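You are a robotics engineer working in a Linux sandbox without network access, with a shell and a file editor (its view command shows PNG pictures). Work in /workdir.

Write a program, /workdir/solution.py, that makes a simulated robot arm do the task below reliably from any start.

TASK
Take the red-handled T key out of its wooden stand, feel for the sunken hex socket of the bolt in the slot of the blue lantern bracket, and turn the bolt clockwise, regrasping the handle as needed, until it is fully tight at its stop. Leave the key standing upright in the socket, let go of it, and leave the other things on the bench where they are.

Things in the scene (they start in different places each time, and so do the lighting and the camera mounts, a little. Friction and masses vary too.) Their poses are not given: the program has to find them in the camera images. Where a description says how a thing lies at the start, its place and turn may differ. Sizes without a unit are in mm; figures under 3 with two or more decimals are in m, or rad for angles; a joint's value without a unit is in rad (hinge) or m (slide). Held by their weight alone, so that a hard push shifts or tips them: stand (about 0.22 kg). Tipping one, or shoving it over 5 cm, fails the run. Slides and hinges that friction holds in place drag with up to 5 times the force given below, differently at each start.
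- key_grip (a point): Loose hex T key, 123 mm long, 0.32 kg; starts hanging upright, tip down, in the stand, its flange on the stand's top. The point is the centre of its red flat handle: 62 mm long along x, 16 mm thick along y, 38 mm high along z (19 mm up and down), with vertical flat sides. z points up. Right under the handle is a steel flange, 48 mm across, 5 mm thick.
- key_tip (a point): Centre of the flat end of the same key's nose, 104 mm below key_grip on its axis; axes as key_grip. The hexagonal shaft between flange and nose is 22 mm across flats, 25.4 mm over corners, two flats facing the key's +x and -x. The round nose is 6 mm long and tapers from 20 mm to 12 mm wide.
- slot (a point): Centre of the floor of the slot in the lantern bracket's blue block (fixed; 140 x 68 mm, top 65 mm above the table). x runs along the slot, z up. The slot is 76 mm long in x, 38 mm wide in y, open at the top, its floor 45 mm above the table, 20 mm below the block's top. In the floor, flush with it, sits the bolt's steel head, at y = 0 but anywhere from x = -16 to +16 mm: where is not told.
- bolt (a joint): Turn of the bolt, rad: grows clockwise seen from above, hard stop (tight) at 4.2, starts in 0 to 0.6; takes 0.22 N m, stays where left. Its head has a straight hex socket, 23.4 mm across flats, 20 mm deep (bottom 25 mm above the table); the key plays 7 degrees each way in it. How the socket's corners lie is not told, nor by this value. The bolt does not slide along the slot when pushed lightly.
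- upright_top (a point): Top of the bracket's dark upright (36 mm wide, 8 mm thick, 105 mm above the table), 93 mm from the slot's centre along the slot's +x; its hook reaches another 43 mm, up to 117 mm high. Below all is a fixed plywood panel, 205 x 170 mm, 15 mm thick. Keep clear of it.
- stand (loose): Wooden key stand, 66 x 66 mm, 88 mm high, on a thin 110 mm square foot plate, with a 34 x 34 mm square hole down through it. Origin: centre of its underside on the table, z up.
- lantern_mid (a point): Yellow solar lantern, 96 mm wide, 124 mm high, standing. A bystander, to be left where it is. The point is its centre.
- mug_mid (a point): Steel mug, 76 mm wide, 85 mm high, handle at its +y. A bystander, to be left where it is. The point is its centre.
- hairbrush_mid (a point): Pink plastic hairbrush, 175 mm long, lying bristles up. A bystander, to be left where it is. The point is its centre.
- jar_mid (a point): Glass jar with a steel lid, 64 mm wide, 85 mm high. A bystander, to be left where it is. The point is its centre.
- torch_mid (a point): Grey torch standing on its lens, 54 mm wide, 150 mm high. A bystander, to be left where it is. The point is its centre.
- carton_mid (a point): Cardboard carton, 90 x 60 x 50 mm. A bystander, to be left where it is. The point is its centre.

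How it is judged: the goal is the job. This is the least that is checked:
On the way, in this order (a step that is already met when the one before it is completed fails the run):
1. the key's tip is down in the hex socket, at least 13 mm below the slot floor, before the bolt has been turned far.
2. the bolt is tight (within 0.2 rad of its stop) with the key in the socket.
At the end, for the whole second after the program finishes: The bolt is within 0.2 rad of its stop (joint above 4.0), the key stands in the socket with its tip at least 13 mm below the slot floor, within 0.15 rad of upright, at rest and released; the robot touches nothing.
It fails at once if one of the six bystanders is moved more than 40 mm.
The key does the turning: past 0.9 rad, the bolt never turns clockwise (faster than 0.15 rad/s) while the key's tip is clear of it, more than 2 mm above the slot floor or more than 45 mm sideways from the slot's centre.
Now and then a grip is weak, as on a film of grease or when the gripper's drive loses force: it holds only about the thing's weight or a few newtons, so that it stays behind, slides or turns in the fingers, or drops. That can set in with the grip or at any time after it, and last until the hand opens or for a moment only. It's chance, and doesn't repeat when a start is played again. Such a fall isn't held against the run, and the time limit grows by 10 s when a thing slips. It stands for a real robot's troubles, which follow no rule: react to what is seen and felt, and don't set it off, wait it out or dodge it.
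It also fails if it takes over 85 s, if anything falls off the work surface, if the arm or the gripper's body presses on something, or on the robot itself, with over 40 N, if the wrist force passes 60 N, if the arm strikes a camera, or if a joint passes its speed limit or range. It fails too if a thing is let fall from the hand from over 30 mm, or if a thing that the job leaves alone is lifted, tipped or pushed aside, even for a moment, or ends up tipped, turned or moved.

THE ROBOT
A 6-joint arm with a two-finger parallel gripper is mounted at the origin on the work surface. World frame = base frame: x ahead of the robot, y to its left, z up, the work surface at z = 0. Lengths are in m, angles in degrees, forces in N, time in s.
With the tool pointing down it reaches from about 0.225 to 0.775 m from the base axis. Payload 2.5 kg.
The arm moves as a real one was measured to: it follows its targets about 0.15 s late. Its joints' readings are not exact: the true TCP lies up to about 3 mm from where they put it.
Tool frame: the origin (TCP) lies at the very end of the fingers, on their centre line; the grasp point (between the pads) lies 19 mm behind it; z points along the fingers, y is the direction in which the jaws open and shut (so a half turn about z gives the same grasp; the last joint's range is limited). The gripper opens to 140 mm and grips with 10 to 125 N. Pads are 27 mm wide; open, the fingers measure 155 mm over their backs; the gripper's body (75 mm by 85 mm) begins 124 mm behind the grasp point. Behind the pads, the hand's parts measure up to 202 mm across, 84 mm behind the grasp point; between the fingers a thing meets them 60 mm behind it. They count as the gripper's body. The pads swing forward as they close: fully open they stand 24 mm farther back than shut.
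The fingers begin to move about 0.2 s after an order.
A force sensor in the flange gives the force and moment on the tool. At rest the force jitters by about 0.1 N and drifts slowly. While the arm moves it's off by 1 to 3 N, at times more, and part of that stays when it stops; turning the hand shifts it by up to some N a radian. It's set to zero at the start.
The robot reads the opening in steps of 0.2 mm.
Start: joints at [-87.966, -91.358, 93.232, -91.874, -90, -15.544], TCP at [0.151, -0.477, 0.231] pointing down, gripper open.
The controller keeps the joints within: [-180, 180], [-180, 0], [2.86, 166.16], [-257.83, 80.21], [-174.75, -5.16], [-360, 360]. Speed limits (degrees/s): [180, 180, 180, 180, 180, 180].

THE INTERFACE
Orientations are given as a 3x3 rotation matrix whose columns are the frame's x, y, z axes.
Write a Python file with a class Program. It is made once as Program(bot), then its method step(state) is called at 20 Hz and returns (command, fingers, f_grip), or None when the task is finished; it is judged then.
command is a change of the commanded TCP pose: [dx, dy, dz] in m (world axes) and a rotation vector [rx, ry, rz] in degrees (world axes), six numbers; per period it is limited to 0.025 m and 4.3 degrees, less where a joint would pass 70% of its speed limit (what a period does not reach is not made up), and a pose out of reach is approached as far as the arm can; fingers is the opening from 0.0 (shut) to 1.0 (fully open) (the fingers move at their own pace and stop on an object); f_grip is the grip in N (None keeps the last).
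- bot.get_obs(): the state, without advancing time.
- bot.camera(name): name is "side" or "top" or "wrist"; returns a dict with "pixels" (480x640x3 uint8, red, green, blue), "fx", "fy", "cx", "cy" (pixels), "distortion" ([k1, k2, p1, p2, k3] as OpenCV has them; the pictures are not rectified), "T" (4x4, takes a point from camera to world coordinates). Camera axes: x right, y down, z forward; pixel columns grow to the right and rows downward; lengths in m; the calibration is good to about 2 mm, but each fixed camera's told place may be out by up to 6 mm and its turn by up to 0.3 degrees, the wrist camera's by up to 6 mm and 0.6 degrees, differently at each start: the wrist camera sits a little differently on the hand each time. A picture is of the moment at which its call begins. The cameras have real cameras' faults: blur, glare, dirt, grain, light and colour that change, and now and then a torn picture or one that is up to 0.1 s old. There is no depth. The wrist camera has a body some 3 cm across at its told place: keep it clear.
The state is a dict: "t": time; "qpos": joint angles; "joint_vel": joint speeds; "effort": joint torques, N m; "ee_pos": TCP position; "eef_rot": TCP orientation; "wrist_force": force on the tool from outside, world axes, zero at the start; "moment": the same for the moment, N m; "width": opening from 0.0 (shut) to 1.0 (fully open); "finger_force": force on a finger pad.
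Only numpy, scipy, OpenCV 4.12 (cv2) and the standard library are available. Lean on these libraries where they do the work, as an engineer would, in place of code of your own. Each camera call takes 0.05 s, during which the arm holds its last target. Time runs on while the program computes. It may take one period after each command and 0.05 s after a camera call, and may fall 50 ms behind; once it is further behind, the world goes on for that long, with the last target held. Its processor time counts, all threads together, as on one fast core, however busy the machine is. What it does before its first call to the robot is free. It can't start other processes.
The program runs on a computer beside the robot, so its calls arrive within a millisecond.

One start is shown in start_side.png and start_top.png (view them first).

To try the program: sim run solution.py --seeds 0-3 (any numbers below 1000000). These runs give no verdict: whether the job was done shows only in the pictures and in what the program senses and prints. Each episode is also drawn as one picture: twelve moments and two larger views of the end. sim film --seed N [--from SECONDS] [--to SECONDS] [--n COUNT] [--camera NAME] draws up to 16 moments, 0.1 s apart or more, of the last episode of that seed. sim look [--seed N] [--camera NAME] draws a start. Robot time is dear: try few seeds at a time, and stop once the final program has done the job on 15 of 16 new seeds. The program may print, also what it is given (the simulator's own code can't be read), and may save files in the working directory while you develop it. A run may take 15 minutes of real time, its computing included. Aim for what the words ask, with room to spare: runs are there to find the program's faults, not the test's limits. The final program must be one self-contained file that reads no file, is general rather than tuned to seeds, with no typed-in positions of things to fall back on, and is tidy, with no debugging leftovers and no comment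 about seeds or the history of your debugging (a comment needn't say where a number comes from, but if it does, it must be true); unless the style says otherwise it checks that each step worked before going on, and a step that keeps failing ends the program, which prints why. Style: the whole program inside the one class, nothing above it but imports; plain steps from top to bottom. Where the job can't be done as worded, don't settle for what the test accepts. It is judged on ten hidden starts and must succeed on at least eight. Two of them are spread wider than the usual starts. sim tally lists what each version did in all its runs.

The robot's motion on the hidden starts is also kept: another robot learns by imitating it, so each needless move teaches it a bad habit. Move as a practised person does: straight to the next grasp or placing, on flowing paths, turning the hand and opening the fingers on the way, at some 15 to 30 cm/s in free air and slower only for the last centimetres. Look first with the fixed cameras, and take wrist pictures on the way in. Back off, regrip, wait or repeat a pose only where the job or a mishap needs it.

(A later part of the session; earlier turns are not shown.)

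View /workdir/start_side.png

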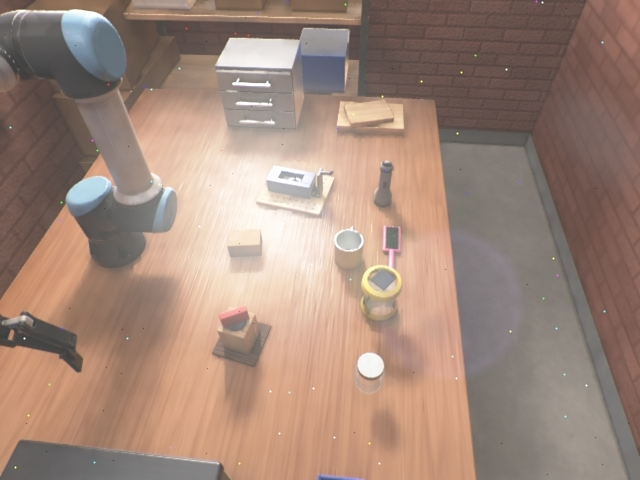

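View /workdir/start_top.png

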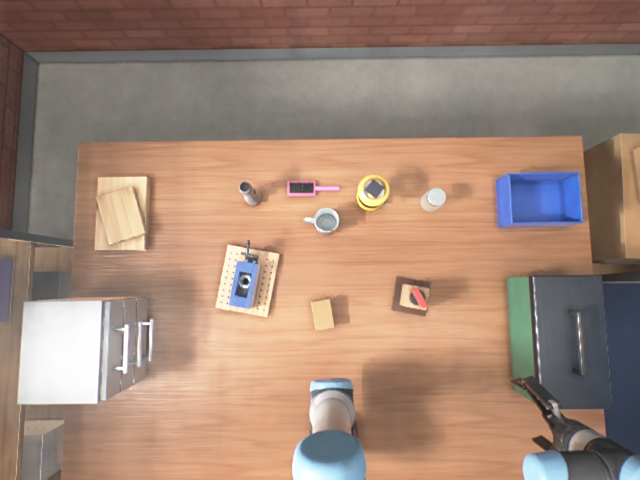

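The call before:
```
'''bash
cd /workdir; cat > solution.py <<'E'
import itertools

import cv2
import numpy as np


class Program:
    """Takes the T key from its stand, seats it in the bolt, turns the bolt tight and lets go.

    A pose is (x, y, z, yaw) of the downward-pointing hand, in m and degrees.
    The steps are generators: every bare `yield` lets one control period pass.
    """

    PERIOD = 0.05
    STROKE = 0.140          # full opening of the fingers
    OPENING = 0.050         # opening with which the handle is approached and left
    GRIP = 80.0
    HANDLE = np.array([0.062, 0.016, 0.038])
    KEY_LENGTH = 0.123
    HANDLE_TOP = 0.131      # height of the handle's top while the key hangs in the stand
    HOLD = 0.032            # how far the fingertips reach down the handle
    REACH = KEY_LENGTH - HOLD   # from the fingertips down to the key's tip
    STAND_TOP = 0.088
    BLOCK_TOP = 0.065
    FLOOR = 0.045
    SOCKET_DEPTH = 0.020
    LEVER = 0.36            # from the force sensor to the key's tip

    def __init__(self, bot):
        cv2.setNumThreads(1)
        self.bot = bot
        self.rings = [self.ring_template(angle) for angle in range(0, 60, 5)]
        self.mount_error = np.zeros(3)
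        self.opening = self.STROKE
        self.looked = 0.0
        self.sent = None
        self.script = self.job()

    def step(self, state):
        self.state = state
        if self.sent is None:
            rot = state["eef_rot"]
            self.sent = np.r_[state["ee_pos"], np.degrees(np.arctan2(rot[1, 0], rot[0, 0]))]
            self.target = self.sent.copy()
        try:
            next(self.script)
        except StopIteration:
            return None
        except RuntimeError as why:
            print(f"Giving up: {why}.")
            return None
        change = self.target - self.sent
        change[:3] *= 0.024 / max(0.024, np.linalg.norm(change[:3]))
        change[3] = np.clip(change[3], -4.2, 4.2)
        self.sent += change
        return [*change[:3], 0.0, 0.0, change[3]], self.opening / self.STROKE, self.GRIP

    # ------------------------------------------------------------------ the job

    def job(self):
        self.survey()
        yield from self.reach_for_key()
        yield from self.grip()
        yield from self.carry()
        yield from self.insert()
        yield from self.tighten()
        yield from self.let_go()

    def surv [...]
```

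```text
seed 1: ran (23.12 s, 0.27 s of it while the program computed)
  peaks (forces smoothed over 0.04 s; joint_speed as a share of its limit): {'wrist_N': 19.85, 'joint_speed': 0.41}
  printed:
    Giving up: no stop.
    reach_for_key@0.0 grip@3.6 carry@4.0 insert@7.9 tighten@15.2 job@21.7
seed 1 drawn, picture: /workdir/pics/film_16_1.png
3 2.22 handle [ 54.3 -51.8  86.1] [ 548.1 -244.4  131.    -8. ] 0.54
4 2.37 handle [ 38.1 -29.2  78.7] [ 553.1 -242.   131.    -7.9] 0.68
5 2.52 handle [14.4 -8.5 61.5] [ 546.9 -245.3  131.   -10.3] 0.77
6 2.67 handle [ 3.2 -1.  40.7] [ 546.8 -245.5  131.   -10.5] 0.72
7 2.82 handle [-0.1  1.1 21.8] [ 547.5 -245.6  131.   -10.7] 0.72
8 2.97 handle [-0.3  1.2  6.4] [ 547.5 -245.9  131.   -10.7] 0.69
9 3.12 handle [ 0.3  0.4 -5.8] [ 547.7 -245.7  131.   -10.9] 0.59
10 5.67 socket [133.8 -94.  192.9] [416.6  98.3  45.   54.1] 0.6
11 5.82 socket [124.2 -56.7 190.8] [416.3  99.2  45.   52. ] 0.69
12 5.97 socket [104.  -34.9 187.9] [417.   99.1  45.   52.3] 0.75
13 6.12 socket [ 80.7 -26.8 184.6] [417.3  98.9  45.   52.4] 0.75
14 6.27 socket [ 58.2 -22.8 180.8] [417.4  98.5  45.   52. ] 0.73
15 6.42 socket [ 38.6 -18.9 176.8] [417.2  98.5  45.   52.8] 0.73
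 0.00 reach_fo p 151.0 -476.7  231.2 e  1.2   0.7  -0.1 y  -72.3  0.1 F  0.0   0.0   0.0 M 0.00  0.00  0.00 w140.0 f  0.0
 0.52 reach_fo p 151.3 -476.5  231.2 e  5.6   3.4  -0.2 y  -71.9  0.5 F -0.7   0.1   0.1 M-0.02  0.04  0.00 w140.0 f  0.0
 0.62 reach_fo p 153.2 -475.4  231.1 e 13.9   8.4  -0.5 y  -71.0  1.3 F -0.9  -0.2  -0.2 M-0.05  0.08 -0.00 w140.0 f  0.0
 0.72 reach_fo p 158.9 -472.0  230.8 e 23.6  14.2  -0.9 y  -69.3  2.5 F -0.8  -0.6  -1.4 M-0.06  0.10 -0.01 w117.6 f  0.0
 0.82 reach_fo p 169.5 -465.7  230.3 e 33.6  20.3  -1.3 y  -66.6  4.0 F -1.2   0.2  -0.8 M-0.06  0.10 -0.00 w 92.6 f  0.0
 0.92 reach_fo p 185.2 -456.4  229.8 e 41.0  24.9  -1.6 y  -63.2  5.7 F -1.5  -0.0  -0.6 M-0.06  0.09 -0.01 w 67.6 f  0.0
 1.02 reach_fo p 205.4 -444.5  229.0 e 43.9  26.9  -1.8 y  -59.4  6.8 F -0.1  -0.8   0.7 M-0.03  0.04  0.00 w 50.1 f  0.0
 1.12 reach_fo p 227.7 -431.3  228.1 e 44.8  27.5  -1.9 y  -55.2  7.7 F -0.8  -0.1  -0.5 M-0.00  0.01  0.01 w 50.1 f  0.0
 1.22 reach_fo p 250.5 -417.5  227.1 e 45.0  27.7  -1.9 y  -50.8  8.3 F  0.3   0.8  -0.2 M-0.00 -0.00  0.01 w 50.1 f  0.0
 1.32 reach_fo p 273.6 -403.7  226.2 e 45.1  27.8  -1.9 y  -46.2  8.7 F  0.7   0.7   1.5 M-0.00 -0.00  0.01 w 50.1 f  0.0
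 1.42 reach_fo p 296.7 -389.8  225.2 e 45.1  27.8  -1.9 y  -41.5  9.0 F  1.9   1.1  -0.2 M 0.01 -0.01  0.02 w 50.1 f  0.0
 1.52 reach_fo p 319.8 -376.0  224.3 e 45.2  27.8  -1.9 y  -36.8  9.1 F  1.1   0.6   0.5 M 0.01 -0.01  0.03 w 50.1 f  0.0
 1.62 reach_fo p 342.9 -362.1  223.4 e 45.2  27.8  -1.9 y  -32.2  9.1 F -0.1   3.8  -1.5 M 0.01 -0.01  0.03 w 50.1 f  0.0
 1.72 reach_fo p 366.0 -348.2  222.4 e 45.2  27.9  -1.9 y  -27.8  8.9 F  0.3   1.6  -0.4 M 0.01 -0.01  0.03 w 50.1 f  0.0
 1.82 reach_fo p 389.1 -334.3  221.5 e 45.3  27.9  -2.0 y  -23.5  8.5 F  1.6   3.7   0.9 M 0.01  0.00  0.04 w 50.1 f  0.0
 1.92 reach_fo p 412.2 -320.5  220.6 e 45.3  27.9  -2.0 y  -19.7  8.0 F  1.6   2.8   1.2 M 0.01 -0.01  0.05 w 50.1 f  0.0
 2.02 reach_fo p 435.3 -306.6  219.6 e 45.3  27.9  -2.0 y  -16.2  7.3 F  1.0   3.1  -0.6 M 0.02 -0.01  0.04 w 50.1 f  0.0
 2.12 reach_fo p 458.4 -292.7  218.7 e 44.6  27.5  -4.8 y  -13.2  6.5 F  0.9   3.9  -0.5 M 0.01 -0.01  0.05 w 50.1 f  0.0
 2.22 reach_fo p 481.5 -278.9  217.1 e 47.1  27.7 -19.0 y   -9.9  6.4 F  2.9   3.9  -0.7 M 0.03 -0.04  0.07 w 50.1 f  0.0
 2.37 reach_fo p 509.6 -262.2  209.7 e 33.0  16.5 -33.4 y   -8.6  3.8 F  1.8   4.3   2.2 M 0.01  0.05  0.07 w 50.1 f  0.0
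 2.52 reach_fo p 531.2 -251.2  192.5 e 16.9   7.2 -36.2 y   -8.1  1.6 F  1.3   4.6   3.0 M 0.03 -0.04  0.07 w 50.1 f  0.0
 2.67 reach_fo p 543.5 -246.0  171.7 e  5.0   1.7 -31.6 y   -8.5  0.1 F  2.0   4.5   2.4 M 0.04 -0.08  0.07 w 50.1 f  0.0
 2.82 reach_fo p 547.8 -244.5  152.8 e -0.2  -0.6 -25.5 y   -9.6 -1.4 F  1.4   4.0   1.9 M 0.03 -0.06  0.08 w 50.1 f  0.0
 2.97 reach_fo p 548.0 -244.8  137.4 e -0.8  -0.6 -20.1 y  -10.3 -1.4 F  1.0   4.3   1.0 M 0.01 -0.03  0.08 w 50.1 f  0.0
 3.12 reach_fo p 547.5 -245.2  125.2 e -0.1  -0.4 -15.9 y  -10.6 -0.8 F  2.3   3.9   0.9 M 0.01 -0.02  0.08 w 50.1 f  0.0
 3.27 reach_fo p 547.3 -245.5  115.7 e  0.2  -0.2 -10.6 y  -10.7 -0.4 F  1.9   4.3   0.2 M 0.02 -0.02  0.07 w 50.1 f  0.0
 3.37 reach_fo p 547.3 -245.6  109.9 e  0.2  -0.1  -8.3 y  -10.7 -0.2 F  1.1   4.1  -0.1 M 0.02 -0.01  0.07 w 50.1 f  0.0
 3.47 reach_fo p 547.4 -245.6  105.3 e  0.1  -0.1  -5.5 y  -10.7 -0.0 F  1.8   4.2   0.4 M 0.01 -0.02  0.08 w 50.1 f  0.0
 3.57 grip     p 547.5 -245.7  102.1 e  0.1  -0.0  -3.1 y  -10.7  0.0 F  1.6   4.3  -0.6 M 0.02 -0.02  0.07 w 50.1 f  0.0
 3.67 grip     p 547.5 -245.7  100.1 e  0.0  -0.0  -1.1 y  -10.7  0.0 F  1.6   4.4  -0.3 M 0.02 -0.02  0.07 w 50.1 f  0.0
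 3.77 grip     p 547.5 -245.7   99.3 e  0.0  -0.0  -0.3 y  -10.7  0.0 F  1.8   4.5  -0.3 M 0.02 -0.01  0.07 w 50.1 f  0.0
 3.87 grip     p 547.5 -245.7   99.1 e  0.0  -0.0  -0.1 y  -10.7 -0.0 F  1.7   4.6  -0.2 M 0.02 -0.01  0.08 w 27.7 f  0.0
 3.97 carry    p 547.7 -245.8   99.3 e -0.2   0.1   1.1 y  -10.7 -0.0 F  2.3   3.6   2.3 M-0.11 -0.10  0.08 w 13.4 f 79.2
 4.07 carry    p 547.6 -245.7   99.4 e -0.0   0.0   6.4 y  -10.7  0.0 F  2.4   4.6  -2.3 M 0.00 -0.07  0.08 w 13.4 f 78.5
 4.17 carry    p 547.3 -245.5  101.2 e  0.3  -0.2  16.6 y  -10.7 -0.0 F  1.5   4.4  -3.9 M 0.02 -0.01  0.08 w 13.4 f 78.5
 4.27 carry    p 547.2 -245.5  107.7 e  0.3  -0.2  28.0 y  -10.7  0.0 F  2.3   3.9  -3.8 M 0.02 -0.00  0.07 w 13.4 f 78.5
 4.37 carry    p 547.3 -245.5  120.0 e  0.2  -0.2  39.7 y  -10.7  0.0 F  2.4   3.7  -2.5 M 0.02 -0.01  0.08 w 13.4 f 78.5
 4.47 carry    p 547.4 -245.6  138.2 e  0.1  -0.1  48.5 y   -8.1  2.7 F  1.9   4.4  -4.3 M 0.02 -0.00  0.07 w 13.4 f 78.5
 4.57 carry    p 547.7 -245.8  161.7 e -1.7   2.6  51.8 y   -2.8  7.2 F  2.9   4.0  -2.9 M 0.01 -0.01  0.07 w 13.4 f 78.5
 4.67 carry    p 547.5 -245.3  187.6 e -9.3  15.0  47.6 y    3.7 10.6 F  3.2   2.6  -4.0 M-0.11 -0.09  0.08 w 13.4 f 78.5
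 4.77 carry    p 544.4 -240.3  212.9 e-19.3  31.4  30.8 y   11.1 13.0 F  3.2   2.5  -1.9 M-0.26 -0.17  0.08 w 13.4 f 78.5
 4.87 carry    p 536.2 -226.7  231.6 e-23.9  39.0  11.9 y   18.6 14.2 F  2.5   4.6  -1.3 M-0.14 -0.09  0.09 w 13.4 f 78.5
 4.97 carry    p 524.5 -207.4  240.4 e-24.6  39.9   2.3 y   26.1 14.6 F  0.9   3.3  -1.1 M 0.00 -0.02  0.09 w 13.4 f 78.5
 5.07 carry    p 512.1 -186.9  242.5 e-24.2  39.1  -0.7 y   33.6 14.7 F -0.1   5.3  -2.2 M 0.04  0.01  0.10 w 13.4 f 78.5
 5.17 carry    p 499.7 -166.7  242.4 e-23.9  38.7  -1.5 y   41.1 14.7 F  0.3   5.5  -2.1 M 0.04 -0.01  0.10 w 13.4 f 78.5
 5.27 carry    p 487.6 -146.8  241.8 e-24.1  39.1  -1.7 y   48.6 14.7 F  0.9   6.7  -4.2 M 0.03 -0.00  0.10 w 13.4 f 78.5
 5.37 carry    p 475.4 -126.9  241.0 e-24.9  40.5  -1.8 y   56.1 14.7 F -0.6   6.1  -3.0 M 0.02 -0.02  0.10 w 13.4 f 78.5
 5.47 carry    p 462.9 -106.3  240.1 e-24.5  41.7  -2.2 y   62.9 14.1 F -1.0   6.8  -2.7 M 0.00  0.00  0.10 w 13.4 f 78.5
 5.57 carry    p 450.4  -85.0  239.1 e-22.0  40.7  -2.7 y   68.5 12.3 F  1.5   8.1  -1.5 M 0.04  0.04  0.10 w 13.4 f 78.5
 5.67 carry    p 438.8  -63.8  237.9 e-20.8  47.5  -4.1 y   73.2 10.5 F -1.5   6.6  -3.1 M 0.06  0.06  0.10 w 13.4 f 78.5
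 5.82 carry    p 426.1  -37.0  235.8 e-11.9  45.9  -5.2 y   72.0  2.4 F -3.0   6.1  -3.6 M-0.22  0.01  0.11 w 13.4 f 78.5
 5.97 carry    p 418.2  -10.6  233.0 e -4.4  42.3  -6.1 y   67.6 -4.4 F -4.1   6.0  -3.1 M-0.17  0.05  0.11 w 13.4 f 78.5
 6.12 carry    p 415.0   13.9  229.6 e  0.2  37.9  -6.7 y   63.2 -6.8 F -2.3   7.3  -2.5 M-0.13  0.05  0.11 w 13.4 f 78.5
 6.27 carry    p 414.7   36.1  225.8 e  1.5  33.0  -7.2 y   58.8 -7.2 F -2.4   6.8  -1.6 M-0.10  0.03  0.11 w 13.4 f 78.5
 6.42 carry    p 415.6   55.5  221.8 e  1.1  27.2 -10.5 y   54.8 -6.9 F -1.6   7.3  -1.7 M-0.07  0.01  0.11 w 13.4 f 78.5
 6.57 carry    p 416.3   71.9  216.6 e  0.6  17.4 -11.7 y   52.8 -4.7 F -1.9   7.6  -1.8 M-0.02 -0.01  0.11 w 13.4 f 78.5
 6.67 carry    p 416.6   81.5  210.8 e  0.4  12.3 -13.1 y   52.2 -2.8 F -1.9   7.1  -1.6 M 0.12 -0.00  0.11 w 13.4 f 78.5
 6.77 carry    p 416.8   88.5  204.2 e  0.3   8.1 -13.7 y   52.1 -1.1 F -1.3   7.1  -2.0 M 0.11 -0.00  0.11 w 13.4 f 78.5
 6.87 carry    p 416.9   93.2  197.2 e  0.2   4.9 -13.6 y   52.2 -0.3 F -0.4   8.2  -2.5 M 0.09 -0.00  0.11 w 13.4 f 78.5
 6.97 carry    p 417.0   96.1  190.1 e  0.2   2.7 -12.9 y   52.2 -0.0 F -1.6   7.9  -1.6 M 0.08 -0.01  0.11 w 13.4 f 78.5
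 7.07 carry    p 417.0   97.8  183.3 e  0.1   1.1 -12.0 y   52.3  0.0 F -0.7   6.9  -2.5 M 0.06 -0.00  0.10 w 13.4 f 78.5
 7.17 carry    p 417.0   98.6  177.0 e  0.1   0.4 -11.0 y   52.3  0.0 F -1.6   8.1  -2.7 M 0.04  0.00  0.11 w 13.4 f 78.5
 7.27 carry    p 417.0   98.8  171.1 e  0.1   0.1 -10.1 y   52.3  0.0 F -1.1   6.7  -2.6 M 0.04 -0.00  0.11 w 13.4 f 78.5
 7.37 carry    p 417.0   98.9  165.7 e  0.2   0.0  -9.2 y   52.3 -0.0 F -1.8   7.1  -1.8 M 0.04 -0.00  0.11 w 13.4 f 78.5
 7.47 carry    p 417.0   98.9  160.8 e  0.2  -0.0  -8.4 y   52.3 -0.0 F -1.0   7.0  -1.7 M 0.03  0.00  0.11 w 13.4 f 78.5
 7.57 carry    p 417.0   98.9  156.3 e  0.2  -0.0  -7.7 y   52.3 -0.0 F -1.7   7.2  -2.5 M 0.04 -0.01  0.12 w 13.4 f 78.5
 7.67 carry    p 417.0   98.9  152.2 e  0.2  -0.0  -7.0 y   52.3 -0.0 F -1.1   6.5  -2.5 M 0.04 -0.00  0.11 w 13.4 f 78.5
 7.77 carry    p 417.0   98.9  148.4 e  0.2  -0.0  -5.7 y   52.3 -0.0 F -0.9   7.0  -1.7 M 0.04 -0.01  0.11 w 13.4 f 78.5
 7.87 insert   p 417.0   98.9  145.2 e  0.1  -0.0  -4.0 y   52.3 -0.0 F -1.3   7.5  -2.4 M 0.03 -0.01  0.11 w 13.4 f 78.5
 7.97 insert   p 417.0   98.9  142.8 e  0.2  -0.0  -3.1 y   52.3 -0.0 F -0.5   7.3  -2.2 M 0.04 -0.01  0.10 w 13.4 f 78.5
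 8.07 insert   p 417.0   98.9  141.1 e  0.2  -0.0  -2.8 y   52.3 -0.0 F -1.3   8.0  -2.3 M 0.04 -0.00  0.11 w 13.4 f 78.5
 8.17 insert   p 417.0   98.9  139.5 e  0.2  -0.0  -2.8 y   52.3  0.0 F -0.8   7.4  -2.2 M 0.04 -0.00  0.11 w 13.4 f 78.5
 8.27 insert   p 417.0   98.9  138.0 e  0.2  -0.0  -2.8 y   52.3 -0.0 F -1.3   7.5  -2.5 M 0.04 -0.00  0.12 w 13.4 f 78.5
 8.37 insert   p 417.0   98.9  136.5 e  0.2  -0.0  -2.7 y   52.3 -0.0 F -1.5   7.3  -1.8 M 0.04  0.01  0.10 w 13.4 f 78.5
 8.47 insert   p 417.0   98.9  135.0 e  0.2  -0.0  -2.8 y   52.3 -0.0 F -1.1   7.4  -2.5 M 0.04 -0.00  0.12 w 13.4 f 78.5
 8.57 insert   p 417.0   98.9  133.5 e  0.2  -0.0  -2.7 y   52.3 -0.0 F -1.4   7.5  -2.4 M 0.04 -0.00  0.11 w 13.4 f 78.5
 8.67 insert   p 417.0   98.9  132.0 e  0.2  -0.0  -2.7 y   52.3 -0.0 F -1.6   7.7  -2.3 M 0.04  0.00  0.11 w 13.4 f 78.5
 8.77 insert   p 417.0   98.9  130.5 e  0.2  -0.0  -2.7 y   52.3 -0.0 F -0.9   7.3  -2.2 M 0.03 -0.00  0.12 w 13.4 f 78.5
 8.87 insert   p 417.1   98.9  129.1 e  0.0  -0.0  -0.3 y   52.3 -0.0 F -2.4   7.4   6.2 M 0.16  0.34  0.12 w 13.4 f 79.5
 8.97 insert   p 417.5   98.9  128.8 e -0.6   0.0  -0.3 y   52.3 -0.0 F -3.8   7.5  12.5 M 0.22  1.04  0.14 w 13.4 f 80.2
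 9.07 insert   p 417.4   98.9  128.9 e -0.0   0.4  -0.3 y   51.8 -0.5 F -3.2   7.6   9.2 M 0.14  0.75  0.13 w 13.4 f 79.8
 9.17 insert   p 417.3   99.0  129.0 e  0.3   1.6  -0.3 y   50.8 -1.4 F -3.1   6.9   8.0 M 0.02  0.67  0.13 w 13.4 f 79.7
 9.27 insert   p 417.6   99.5  129.0 e -1.0   2.1  -0.3 y   49.8 -1.8 F -2.7   6.5   7.5 M-0.38  0.69  0.13 w 13.4 f 79.6
 9.37 insert   p 417.5  100.4  129.1 e -2.4   0.9  -0.3 y   48.8 -1.9 F -2.1   4.6   7.3 M-0.95  0.47  0.12 w 13.4 f 79.6
 9.47 insert   p 416.7  100.8  129.2 e -2.2  -1.0  -0.3 y   47.8 -1.9 F -0.7   4.8   5.3 M-1.07 -0.10  0.09 w 13.4 f 79.4
 9.57 insert   p 415.8  100.5  129.2 e -0.4  -2.0  -0.3 y   46.8 -2.0 F  0.8   5.9   4.1 M-0.58 -0.60  0.10 w 13.4 f 79.2
 9.67 insert   p 415.4   99.6  129.2 e  1.4  -1.2  -0.3 y   45.8 -2.0 F  0.3   7.3   3.6 M 0.09 -0.31  0.11 w 13.4 f 79.2
 9.77 insert   p 415.9   98.9  129.2 e  1.6   0.7  -0.3 y   44.8 -2.0 F -1.5   8.1   5.0 M 0.41  0.37  0.13 w 13.4 f 79.3
 9.87 insert   p 416.8   98.9  129.1 e  0.1   1.9  -0.3 y   43.8 -2.0 F -1.7   6.9   4.3 M 0.02  0.52  0.13 w 13.4 f 79.3
 9.97 insert   p 417.3   99.7  129.1 e -1.8   1.4  -0.3 y   42.8 -2.0 F -1.8   6.0   4.6 M-0.38  0.36  0.12 w 13.4 f 79.4
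10.07 insert   p 416.8  100.3  129.2 e -2.3  -0.5  -0.3 y   41.8 -2.0 F -0.0   5.4   4.7 M-0.69 -0.05  0.11 w 13.4 f 79.3
10.17 insert   p 415.9  100.3  129.2 e -0.9  -1.8  -0.3 y   40.8 -2.0 F  0.8   6.1   4.3 M-0.41 -0.53  0.10 w 13.4 f 79.2
10.27 insert   p 415.3   99.6  129.2 e  1.0  -1.5  -0.3 y   39.8 -2.0 F  1.0   6.9   3.6 M 0.13 -0.34  0.11 w 13.4 f 79.2
10.37 insert   p 415.6   98.7  129.2 e  1.7   0.2  -0.3 y   38.8 -2.0 F -0.8   7.8   4.3 M 0.48  0.27  0.11 w 13.4 f 79.3
10.47 insert   p 416.5   98.6  129.1 e  0.6   1.7  -0.3 y   37.8 -2.0 F -1.2   7.1   4.2 M 0.15  0.55  0.12 w 13.4 f 79.3
10.57 insert   p 417.1   99.2  129.1 e -1.3   1.7  -0.3 y   36.8 -2.0 F -1.1   6.4   4.3 M-0.28  0.38  0.12 w 13.4 f 79.3
10.67 insert   p 416.9  100.0  129.2 e -2.3   0.1  -0.3 y   35.8 -2.0 F -0.3   5.6   5.0 M-0.54 -0.01  0.11 w 13.4 f 79.3
10.77 insert   p 416.1  100.2  129.2 e -1.4  -1.6  -0.3 y   34.8 -2.0 F  0.8   5.9   3.6 M-0.35 -0.44  0.10 w 13.4 f 79.2
10.87 insert   p 415.3   99.7  129.2 e  0.5  -1.8  -0.3 y   33.8 -2.0 F  0.6   7.2   3.5 M 0.12 -0.40  0.10 w 13.4 f 79.2
10.97 insert   p 415.4   98.8  129.2 e  1.7  -0.3  -0.3 y   32.8 -2.0 F -0.1   8.1   4.5 M 0.51  0.12  0.11 w 13.4 f 79.3
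11.07 insert   p 416.1   98.4  129.1 e  1.1   1.5  -0.3 y   31.8 -2.0 F -1.4   7.5   4.5 M 0.25  0.52  0.11 w 13.4 f 79.3
11.17 insert   p 416.9   98.8  129.1 e -0.8   2.0  -0.3 y   30.8 -2.0 F -0.7   5.8   4.6 M-0.18  0.46  0.12 w 13.4 f 79.3
11.27 insert   p 417.0   99.7  129.1 e -2.2   0.6  -0.3 y   29.8 -2.0 F  0.1   5.3   4.8 M-0.44  0.10  0.10 w 13.4 f 79.3
11.37 insert   p 416.3  100.2  129.2 e -1.9  -1.2  -0.3 y   28.8 -2.0 F  1.5   5.9   4.5 M-0.30 -0.32  0.10 w 13.4 f 79.3
11.47 insert   p 415.4   99.9  129.2 e -0.1  -1.9  -0.3 y   27.8 -2.0 F  2.0   6.4   3.2 M 0.08 -0.45  0.09 w 13.4 f 79.2
11.57 insert   p 415.2   99.0  129.2 e  1.5  -0.9  -0.3 y   26.8 -2.0 F  0.5   7.3   3.5 M 0.46 -0.03  0.10 w 13.4 f 79.2
11.67 insert   p 415.8   98.4  129.2 e  1.4   1.1  -0.3 y   25.8 -2.0 F -0.9   6.5   4.1 M 0.37  0.47  0.11 w 13.4 f 79.3
11.77 insert   p 416.7   98.6  129.1 e -0.2   2.0  -0.3 y   24.8 -2.0 F -0.6   6.1   4.6 M-0.07  0.52  0.11 w 13.4 f 79.3
11.87 insert   p 417.0   99.4  129.1 e -2.0   1.1  -0.3 y   23.8 -2.0 F -0.4   5.1   5.1 M-0.40  0.21  0.10 w 13.4 f 79.3
11.97 insert   p 416.4  100.1  129.2 e -2.2  -0.8  -0.3 y   22.8 -2.0 F  1.7   4.6   4.4 M-0.35 -0.27  0.09 w 13.4 f 79.3
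12.07 insert   p 415.5  100.0  129.2 e -0.6  -1.9  -0.3 y   21.8 -2.0 F  2.1   6.0   3.4 M 0.05 -0.50  0.09 w 13.4 f 79.2
12.17 insert   p 415.0   99.2  129.2 e  1.2  -1.3  -0.3 y   20.8 -2.0 F  1.2   7.2   3.4 M 0.39 -0.16  0.10 w 13.4 f 79.2
12.27 insert   p 415.4   98.5  129.2 e  1.7   0.5  -0.3 y   19.8 -2.0 F -0.0   7.5   4.1 M 0.46  0.36  0.11 w 13.4 f 79.3
12.37 insert   p 416.3   98.4  129.1 e  0.3   1.9  -0.3 y   18.8 -2.0 F -0.6   5.8   4.3 M 0.04  0.54  0.11 w 13.4 f 79.3
12.47 insert   p 416.9   99.1  129.1 e -1.6   1.6  -0.3 y   17.8 -2.0 F -0.2   5.3   5.4 M-0.34  0.30  0.11 w 13.4 f 79.3
12.57 insert   p 416.6  100.0  129.2 e -2.3  -0.2  -0.3 y   16.8 -2.0 F  1.3   5.0   5.1 M-0.39 -0.15  0.10 w 13.4 f 79.3
12.67 insert   p 415.7  100.1  129.2 e -1.2  -1.7  -0.3 y   15.8 -2.0 F  2.1   6.0   4.6 M-0.00 -0.49  0.10 w 13.4 f 79.2
12.77 insert   p 415.0   99.5  129.2 e  0.8  -1.7  -0.3 y   14.8 -2.0 F  1.0   6.2   4.4 M 0.32 -0.28  0.10 w 13.4 f 79.2
12.87 insert   p 415.2   98.7  129.2 e  1.7  -0.0  -0.3 y   13.8 -2.0 F  0.8   6.9   4.1 M 0.52  0.23  0.11 w 13.4 f 79.3
12.97 insert   p 416.0   98.4  129.1 e  0.8   1.6  -0.3 y   12.8 -2.0 F -0.1   6.3   4.6 M 0.15  0.56  0.11 w 13.4 f 79.3
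13.07 insert   p 416.7   98.9  129.1 e -1.1   1.9  -0.3 y   11.8 -2.0 F  0.2   4.9   4.4 M-0.26  0.37  0.10 w 13.4 f 79.3
13.17 insert   p 416.7   99.8  129.1 e -2.3   0.3  -0.3 y   10.8 -2.0 F  0.9   4.9   5.3 M-0.42 -0.02  0.09 w 13.4 f 79.3
13.27 insert   p 415.8  100.2  129.2 e -1.6  -1.4  -0.3 y    9.8 -2.0 F  2.6   5.9   4.2 M-0.10 -0.42  0.09 w 13.4 f 79.3
13.37 insert   p 415.0   99.8  129.2 e  0.2  -1.9  -0.3 y    8.8 -2.0 F  2.5   6.2   4.2 M 0.23 -0.39  0.09 w 13.4 f 79.2
13.47 insert   p 415.0   98.9  129.2 e  1.6  -0.6  -0.3 y    7.8 -2.0 F  1.2   6.3   4.6 M 0.54  0.07  0.10 w 13.4 f 79.3
13.57 insert   p 415.7   98.4  129.1 e  1.3   1.3  -0.3 y    6.8 -2.0 F  0.3   5.7   4.5 M 0.25  0.50  0.10 w 13.4 f 79.3
13.67 insert   p 416.4   98.7  129.0 e -0.5   2.0  -0.3 y    5.8 -2.0 F  0.8   4.9   3.0 M-0.17  0.49  0.10 w 13.4 f 79.1
13.77 insert   p 416.7   99.6  129.0 e -2.1   0.9  -0.3 y    4.8 -2.0 F  1.6   4.3   4.3 M-0.40  0.07  0.09 w 13.4 f 79.3
13.87 insert   p 416.1  100.2  129.1 e -2.0  -1.0  -0.3 y    3.8 -2.0 F  2.6   4.8   4.3 M-0.24 -0.35  0.09 w 13.4 f 79.3
13.97 insert   p 415.2  100.0  129.2 e -0.3  -2.0  -0.3 y    2.8 -2.0 F  2.2   5.7   3.8 M 0.17 -0.47  0.09 w 13.4 f 79.3
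14.07 insert   p 414.8   99.1  129.2 e  1.4  -1.1  -0.3 y    1.8 -2.0 F  1.6   5.9   4.4 M 0.50 -0.09  0.09 w 13.4 f 79.3
14.17 insert   p 415.3   98.5  129.1 e  1.6   0.8  -0.3 y    0.8 -2.0 F  1.0   5.8   5.0 M 0.38  0.42  0.10 w 13.4 f 79.3
14.27 insert   p 416.2   98.5  129.0 e  0.1   2.0  -0.3 y   -0.2 -2.0 F  0.8   4.5   1.0 M-0.08  0.30  0.09 w 13.4 f 78.9
14.37 insert   p 416.4   99.2  128.6 e -0.1   1.1  -1.5 y   -0.2 -1.0 F  1.0   2.8  -2.2 M-0.86  0.04  0.07 w 13.4 f 78.5
14.47 insert   p 416.3   99.7  128.1 e -0.0   0.4  -2.4 y   -0.2 -0.3 F  1.1   2.3  -2.2 M-1.33 -0.00  0.06 w 13.4 f 78.5
14.57 insert   p 416.3   99.7  126.9 e  0.0   0.0  -3.2 y   -0.2 -0.1 F  1.1   1.6  -2.0 M-1.42 -0.06  0.06 w 13.4 f 78.5
14.67 insert   p 416.3   99.5  125.4 e  0.1  -0.1  -4.2 y   -0.2 -0.0 F  1.9   1.9  -1.6 M-1.28 -0.07  0.07 w 13.4 f 78.5
14.77 insert   p 416.3   99.3  123.3 e  0.1  -0.2  -4.6 y   -0.2  0.0 F  2.0   2.5  -2.0 M-1.05 -0.09  0.07 w 13.4 f 78.6
14.87 insert   p 416.2   99.1  120.9 e  0.1  -0.2  -4.2 y   -0.2  0.0 F  1.6   2.8  -1.8 M-0.84 -0.11  0.08 w 13.4 f 78.6
14.97 insert   p 416.2   98.9  118.5 e  0.1  -0.1  -3.3 y   -0.2  0.0 F  1.6   3.1  -1.9 M-0.65 -0.14  0.08 w 13.4 f 78.6
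15.07 insert   p 416.2   98.7  116.6 e  0.2  -0.1  -2.9 y   -0.2  0.0 F  1.8   3.6  -1.8 M-0.50 -0.13  0.08 w 13.4 f 78.6
15.17 tighten  p 416.5   98.6  115.3 e -0.3  -0.1   1.0 y   -0.7 -0.5 F -0.9   3.8  13.6 M-0.32  0.87  0.07 w 13.4 f 80.4
15.27 tighten  p 416.8   98.5  115.3 e -1.0  -0.0   1.0 y   -3.2 -2.9 F -2.4   4.6  12.1 M-0.22  1.48  0.08 w 13.4 f 80.3
15.37 tighten  p 416.0   98.5  115.6 e -0.3  -0.0   0.7 y   -7.7 -6.3 F  2.2   3.6  -2.5 M-0.18 -0.12  0.08 w 13.4 f 78.6
15.47 tighten  p 415.8   98.5  115.9 e -0.0  -0.0   0.3 y  -14.2-10.1 F  1.9   4.0  -2.6 M-0.02 -0.15  0.08 w 13.4 f 78.5
15.57 tighten  p 415.7   98.5  116.1 e  0.1  -0.0   0.2 y  -21.7-13.0 F  2.0   4.2  -3.1 M-0.07 -0.28  0.08 w 13.4 f 78.5
15.67 tighten  p 415.9   98.4  116.2 e  0.1  -0.0   0.1 y  -29.2-14.2 F  3.1   4.1  -3.4 M 0.02 -0.81  0.13 w 13.4 f 78.5
15.77 tighten  p 416.0   98.5  116.2 e  0.2  -0.0   0.1 y  -36.7-14.6 F  3.9   4.4  -4.5 M 0.09 -0.83  0.54 w 13.4 f 78.5
15.87 tighten  p 416.1   98.5  116.2 e  0.2  -0.0   0.1 y  -44.2-14.7 F  3.0   2.3  -2.8 M 0.14 -0.80  0.54 w 13.4 f 78.6
15.97 tighten  p 416.2   98.5  116.2 e  0.2  -0.1   0.1 y  -51.7-14.7 F  3.1   2.1  -1.9 M 0.20 -0.74  0.53 w 13.4 f 78.6
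16.07 tighten  p 416.4   98.6  116.2 e  0.2  -0.1   0.1 y  -59.2-14.8 F  2.2   1.6  -3.7 M 0.24 -0.68  0.52 w 13.4 f 78.6
16.17 tighten  p 416.5   98.6  116.2 e  0.2  -0.1   0.1 y  -66.7-14.8 F  2.1   3.1  -1.9 M 0.25 -0.63  0.51 w 13.4 f 78.6
16.27 tighten  p 416.6   98.6  116.2 e  0.2  -0.0   0.1 y  -74.2-14.8 F  2.2   2.6  -2.7 M 0.24 -0.59  0.50 w 13.4 f 78.6
16.37 tighten  p 416.7   98.7  116.2 e  0.2  -0.0   0.1 y  -81.7-14.8 F  1.3   0.8  -2.4 M 0.20 -0.58  0.49 w 13.4 f 78.6
16.47 tighten  p 416.9   98.7  116.2 e  0.2  -0.0   0.1 y  -89.2-14.8 F  1.0   0.6  -3.5 M 0.16 -0.57  0.48 w 13.4 f 78.6
16.57 tighten  p 417.0   98.7  116.2 e  0.2  -0.0   0.1 y  -96.7-14.8 F  0.1   0.1  -2.9 M 0.11 -0.58  0.48 w 13.4 f 78.6
16.67 tighten  p 417.1   98.7  116.2 e  0.2  -0.0   0.1 y -104.2-14.8 F  0.2  -1.1  -2.2 M 0.06 -0.58  0.46 w 13.4 f 78.6
16.77 tighten  p 417.2   98.7  116.2 e  0.2  -0.0   0.1 y -111.7-14.8 F -0.1  -0.8  -2.3 M 0.00 -0.58  0.46 w 13.4 f 78.5
16.87 tighten  p 417.3   98.7  116.2 e  0.2  -0.0   0.1 y -119.2-14.8 F -0.4  -0.7  -3.1 M-0.06 -0.56  0.46 w 13.4 f 78.5
16.97 tighten  p 417.4   98.7  116.2 e  0.1  -0.0   0.1 y -126.7-14.8 F -1.7  -1.9  -0.8 M-0.13 -0.54  0.46 w 13.4 f 78.5
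17.07 tighten  p 417.5   98.6  116.2 e  0.1  -0.0   0.1 y -134.2-14.8 F -2.9  -0.9  -2.7 M-0.18 -0.51  0.45 w 13.4 f 78.5
17.17 tighten  p 417.6   98.6  116.2 e  0.1  -0.0   0.1 y -141.7-14.8 F -2.1  -0.4  -2.2 M-0.25 -0.48  0.45 w 13.4 f 78.6
17.27 tighten  p 417.7   98.5  116.2 e  0.1  -0.0   0.1 y -149.2-14.8 F -3.3  -2.1  -2.9 M-0.34 -0.45  0.45 w 13.4 f 78.6
17.37 tighten  p 417.8   98.4  116.2 e  0.1  -0.0   0.1 y -156.7-14.8 F -3.7  -1.8  -3.3 M-0.40 -0.41  0.46 w 13.4 f 78.6
17.47 tighten  p 417.8   98.4  116.2 e  0.1  -0.1   0.1 y -164.2-14.8 F -3.6  -0.7  -1.9 M-0.43 -0.34  0.46 w 13.4 f 78.6
17.57 tighten  p 417.9   98.3  116.2 e  0.1  -0.1   0.1 y -171.7-14.8 F -5.3  -0.0  -2.0 M-0.46 -0.28  0.46 w 13.4 f 78.6
17.67 tighten  p 418.0   98.2  116.2 e  0.1  -0.1   0.1 y -179.2-14.8 F -5.6  -0.3  -1.6 M-0.49 -0.21  0.47 w 13.4 f 78.6
17.77 tighten  p 418.0   98.1  116.2 e  0.1  -0.0   0.1 y -186.7-14.8 F -6.6   0.5  -1.3 M-0.50 -0.13  0.47 w 13.4 f 78.6
17.87 tighten  p 418.0   98.0  116.2 e  0.1  -0.1   0.1 y -193.4-13.9 F -5.0   1.0  -0.7 M-0.52 -0.06  0.48 w 13.4 f 78.6
17.97 tighten  p 418.0   97.9  116.2 e  0.1  -0.1   0.1 y -198.5-11.8 F -5.9   1.8  -1.3 M-0.52  0.00  0.48 w 13.4 f 78.6
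18.07 tighten  p 418.0   97.8  116.2 e  0.1  -0.1   0.1 y -202.5 -9.4 F -6.1   2.6  -0.4 M-0.50  0.06  0.48 w 13.4 f 78.7
18.17 tighten  p 418.0   97.7  116.2 e  0.1  -0.1   0.1 y -205.4 -7.3 F -7.2   2.3  -0.5 M-0.45  0.11  0.48 w 13.4 f 78.7
18.27 tighten  p 418.0   97.6  116.2 e  0.0  -0.0   0.1 y -207.9 -5.8 F -6.4   2.9  -0.7 M-0.39  0.12  0.48 w 13.4 f 78.8
18.37 tighten  p 418.0   97.5  116.2 e  0.1  -0.0   0.1 y -210.4 -5.2 F -6.5   2.9  -0.8 M-0.34  0.13  0.48 w 13.4 f 78.8
18.47 tighten  p 417.9   97.5  116.2 e  0.1  -0.0   0.1 y -212.9 -5.0 F -7.0   3.2  -0.3 M-0.31  0.13  0.49 w 13.4 f 78.8
18.57 tighten  p 417.9   97.4  116.2 e  0.1  -0.0   0.1 y -215.4 -5.0 F -7.5   3.3  -0.4 M-0.28  0.14  0.49 w 13.4 f 78.8
18.67 tighten  p 417.9   97.4  116.2 e  0.1  -0.0   0.1 y -217.9 -4.9 F -6.4   3.5  -0.8 M-0.25  0.15  0.48 w 13.4 f 78.8
18.77 tighten  p 417.9   97.4  116.2 e  0.1  -0.0   0.1 y -220.4 -4.9 F -6.8   4.5  -0.6 M-0.24  0.16  0.49 w 13.4 f 78.8
18.87 tighten  p 417.9   97.3  116.2 e  0.1  -0.0   0.1 y -222.9 -4.9 F -6.6   4.1   0.0 M-0.23  0.17  0.50 w 13.4 f 78.8
18.97 tighten  p 417.8   97.3  116.2 e  0.1  -0.0   0.1 y -225.4 -4.9 F -6.7   4.4  -0.8 M-0.22  0.18  0.50 w 13.4 f 78.8
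19.07 tighten  p 417.8   97.3  116.2 e  0.1  -0.0   0.1 y -227.9 -4.9 F -6.9   4.2  -1.0 M-0.21  0.19  0.50 w 13.4 f 78.8
19.17 tighten  p 417.8   97.2  116.2 e  0.1  -0.0   0.1 y -230.4 -4.9 F -7.1   4.1  -0.4 M-0.19  0.20  0.51 w 13.4 f 78.8
19.27 tighten  p 417.8   97.2  116.2 e  0.1  -0.0   0.1 y -232.9 -4.9 F -6.1   4.6  -0.9 M-0.19  0.21  0.51 w 13.4 f 78.8
19.37 tighten  p 417.7   97.2  116.2 e  0.1  -0.0   0.1 y -235.4 -4.9 F -6.2   4.7  -0.7 M-0.18  0.22  0.50 w 13.4 f 78.8
19.47 tighten  p 417.7   97.2  116.2 e  0.1  -0.0   0.1 y -237.9 -4.9 F -6.6   4.9  -0.5 M-0.17  0.23  0.52 w 13.4 f 78.8
19.57 tighten  p 417.7   97.1  116.2 e  0.1  -0.0   0.1 y -240.4 -4.9 F -6.3   5.4  -0.7 M-0.16  0.25  0.52 w 13.4 f 78.8
19.67 tighten  p 417.6   97.1  116.2 e  0.1  -0.0   0.1 y -242.9 -4.9 F -7.2   5.6  -0.3 M-0.14  0.26  0.53 w 13.4 f 78.8
19.77 tighten  p 417.6   97.1  116.2 e  0.1  -0.0   0.1 y -245.4 -4.9 F -5.9   5.4  -0.8 M-0.14  0.27  0.53 w 13.4 f 78.8
19.87 tighten  p 417.6   97.1  116.2 e  0.1  -0.0   0.1 y -247.9 -4.9 F -5.8   5.8  -0.8 M-0.13  0.27  0.53 w 13.4 f 78.8
19.97 tighten  p 417.5   97.1  116.2 e  0.1  -0.0   0.1 y -250.4 -4.9 F -5.7   6.6  -0.6 M-0.12  0.26  0.86 w 13.4 f 79.0
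20.07 tighten  p 417.5   97.1  116.2 e  0.1  -0.1   0.1 y -252.9 -5.0 F -6.7   6.1  -0.7 M-0.10  0.24  1.02 w 13.4 f 79.2
20.17 tighten  p 417.4   97.1  116.2 e  0.1  -0.1   0.1 y -255.4 -5.0 F -5.6   6.9  -0.9 M-0.09  0.22  1.33 w 13.4 f 79.7
20.27 tighten  p 417.4   97.1  116.2 e  0.1  -0.1   0.1 y -257.9 -5.0 F -4.7   7.2  -1.6 M-0.09  0.21  1.33 w 13.4 f 79.7
20.37 tighten  p 417.4   97.1  116.2 e  0.1  -0.1   0.1 y -260.4 -5.0 F -5.1   6.7  -1.3 M-0.04  0.19  1.42 w 13.4 f 80.0
20.47 tighten  p 417.3   97.0  116.1 e  0.2  -0.0   0.2 y -262.9 -4.9 F -4.8   6.6  -1.9 M-0.06  0.27  0.85 w 13.4 f 78.9
20.57 tighten  p 417.3   97.0  116.1 e  0.2  -0.0   0.2 y -265.4 -4.9 F -5.0   6.5  -1.5 M-0.07  0.32  0.18 w 13.4 f 78.7
20.67 tighten  p 417.3   97.0  116.1 e  0.2  -0.0   0.2 y -267.9 -4.9 F -5.0   6.7  -1.9 M-0.10  0.27 -0.10 w 13.4 f 78.6
20.77 tighten  p 417.3   96.9  116.2 e  0.0   0.0   0.1 y -270.4 -4.9 F -5.5   7.0   3.4 M 0.00  0.56 -0.17 w 13.4 f 79.2
20.87 tighten  p 417.1   96.9  116.0 e  0.2  -0.0   0.3 y -272.9 -4.9 F -4.5   6.6  -3.4 M-0.01  0.14 -0.38 w 13.4 f 78.6
20.97 tighten  p 417.1   96.9  116.1 e  0.2   0.0   0.2 y -275.4 -4.9 F -4.2   7.4  -2.3 M 0.02  0.24 -0.29 w 13.4 f 78.6
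21.07 tighten  p 417.1   96.9  116.1 e  0.2  -0.0   0.2 y -277.9 -4.9 F -4.3   7.3  -2.0 M 0.05  0.26 -0.08 w 13.4 f 78.6
21.17 tighten  p 417.1   97.0  116.1 e  0.2  -0.0   0.2 y -280.4 -4.9 F -3.9   7.6  -2.9 M 0.05  0.26  0.00 w 13.4 f 78.6
21.27 tighten  p 417.0   97.0  116.0 e  0.2  -0.0   0.2 y -282.9 -4.9 F -3.4   8.1  -3.1 M 0.07  0.24  0.10 w 13.4 f 78.5
21.37 tighten  p 417.1   97.0  116.1 e  0.2  -0.0   0.2 y -285.4 -4.9 F -3.0   7.4  -2.6 M 0.04  0.04  0.11 w 13.4 f 78.5
21.47 tighten  p 417.1   97.0  116.1 e  0.2  -0.0   0.2 y -287.9 -4.9 F -2.9   7.5  -2.6 M 0.04  0.01  0.11 w 13.4 f 78.5
21.57 tighten  p 417.1   97.0  116.1 e  0.2  -0.0   0.2 y -290.4 -4.9 F -2.9   7.2  -2.5 M 0.03  0.01  0.10 w 13.4 f 78.5
21.67 job      p 417.1   97.0  116.1 e  0.2  -0.0   0.2 y -291.7 -3.7 F -2.6   7.7  -2.2 M 0.04  0.01  0.11 w 13.4 f 78.5
```

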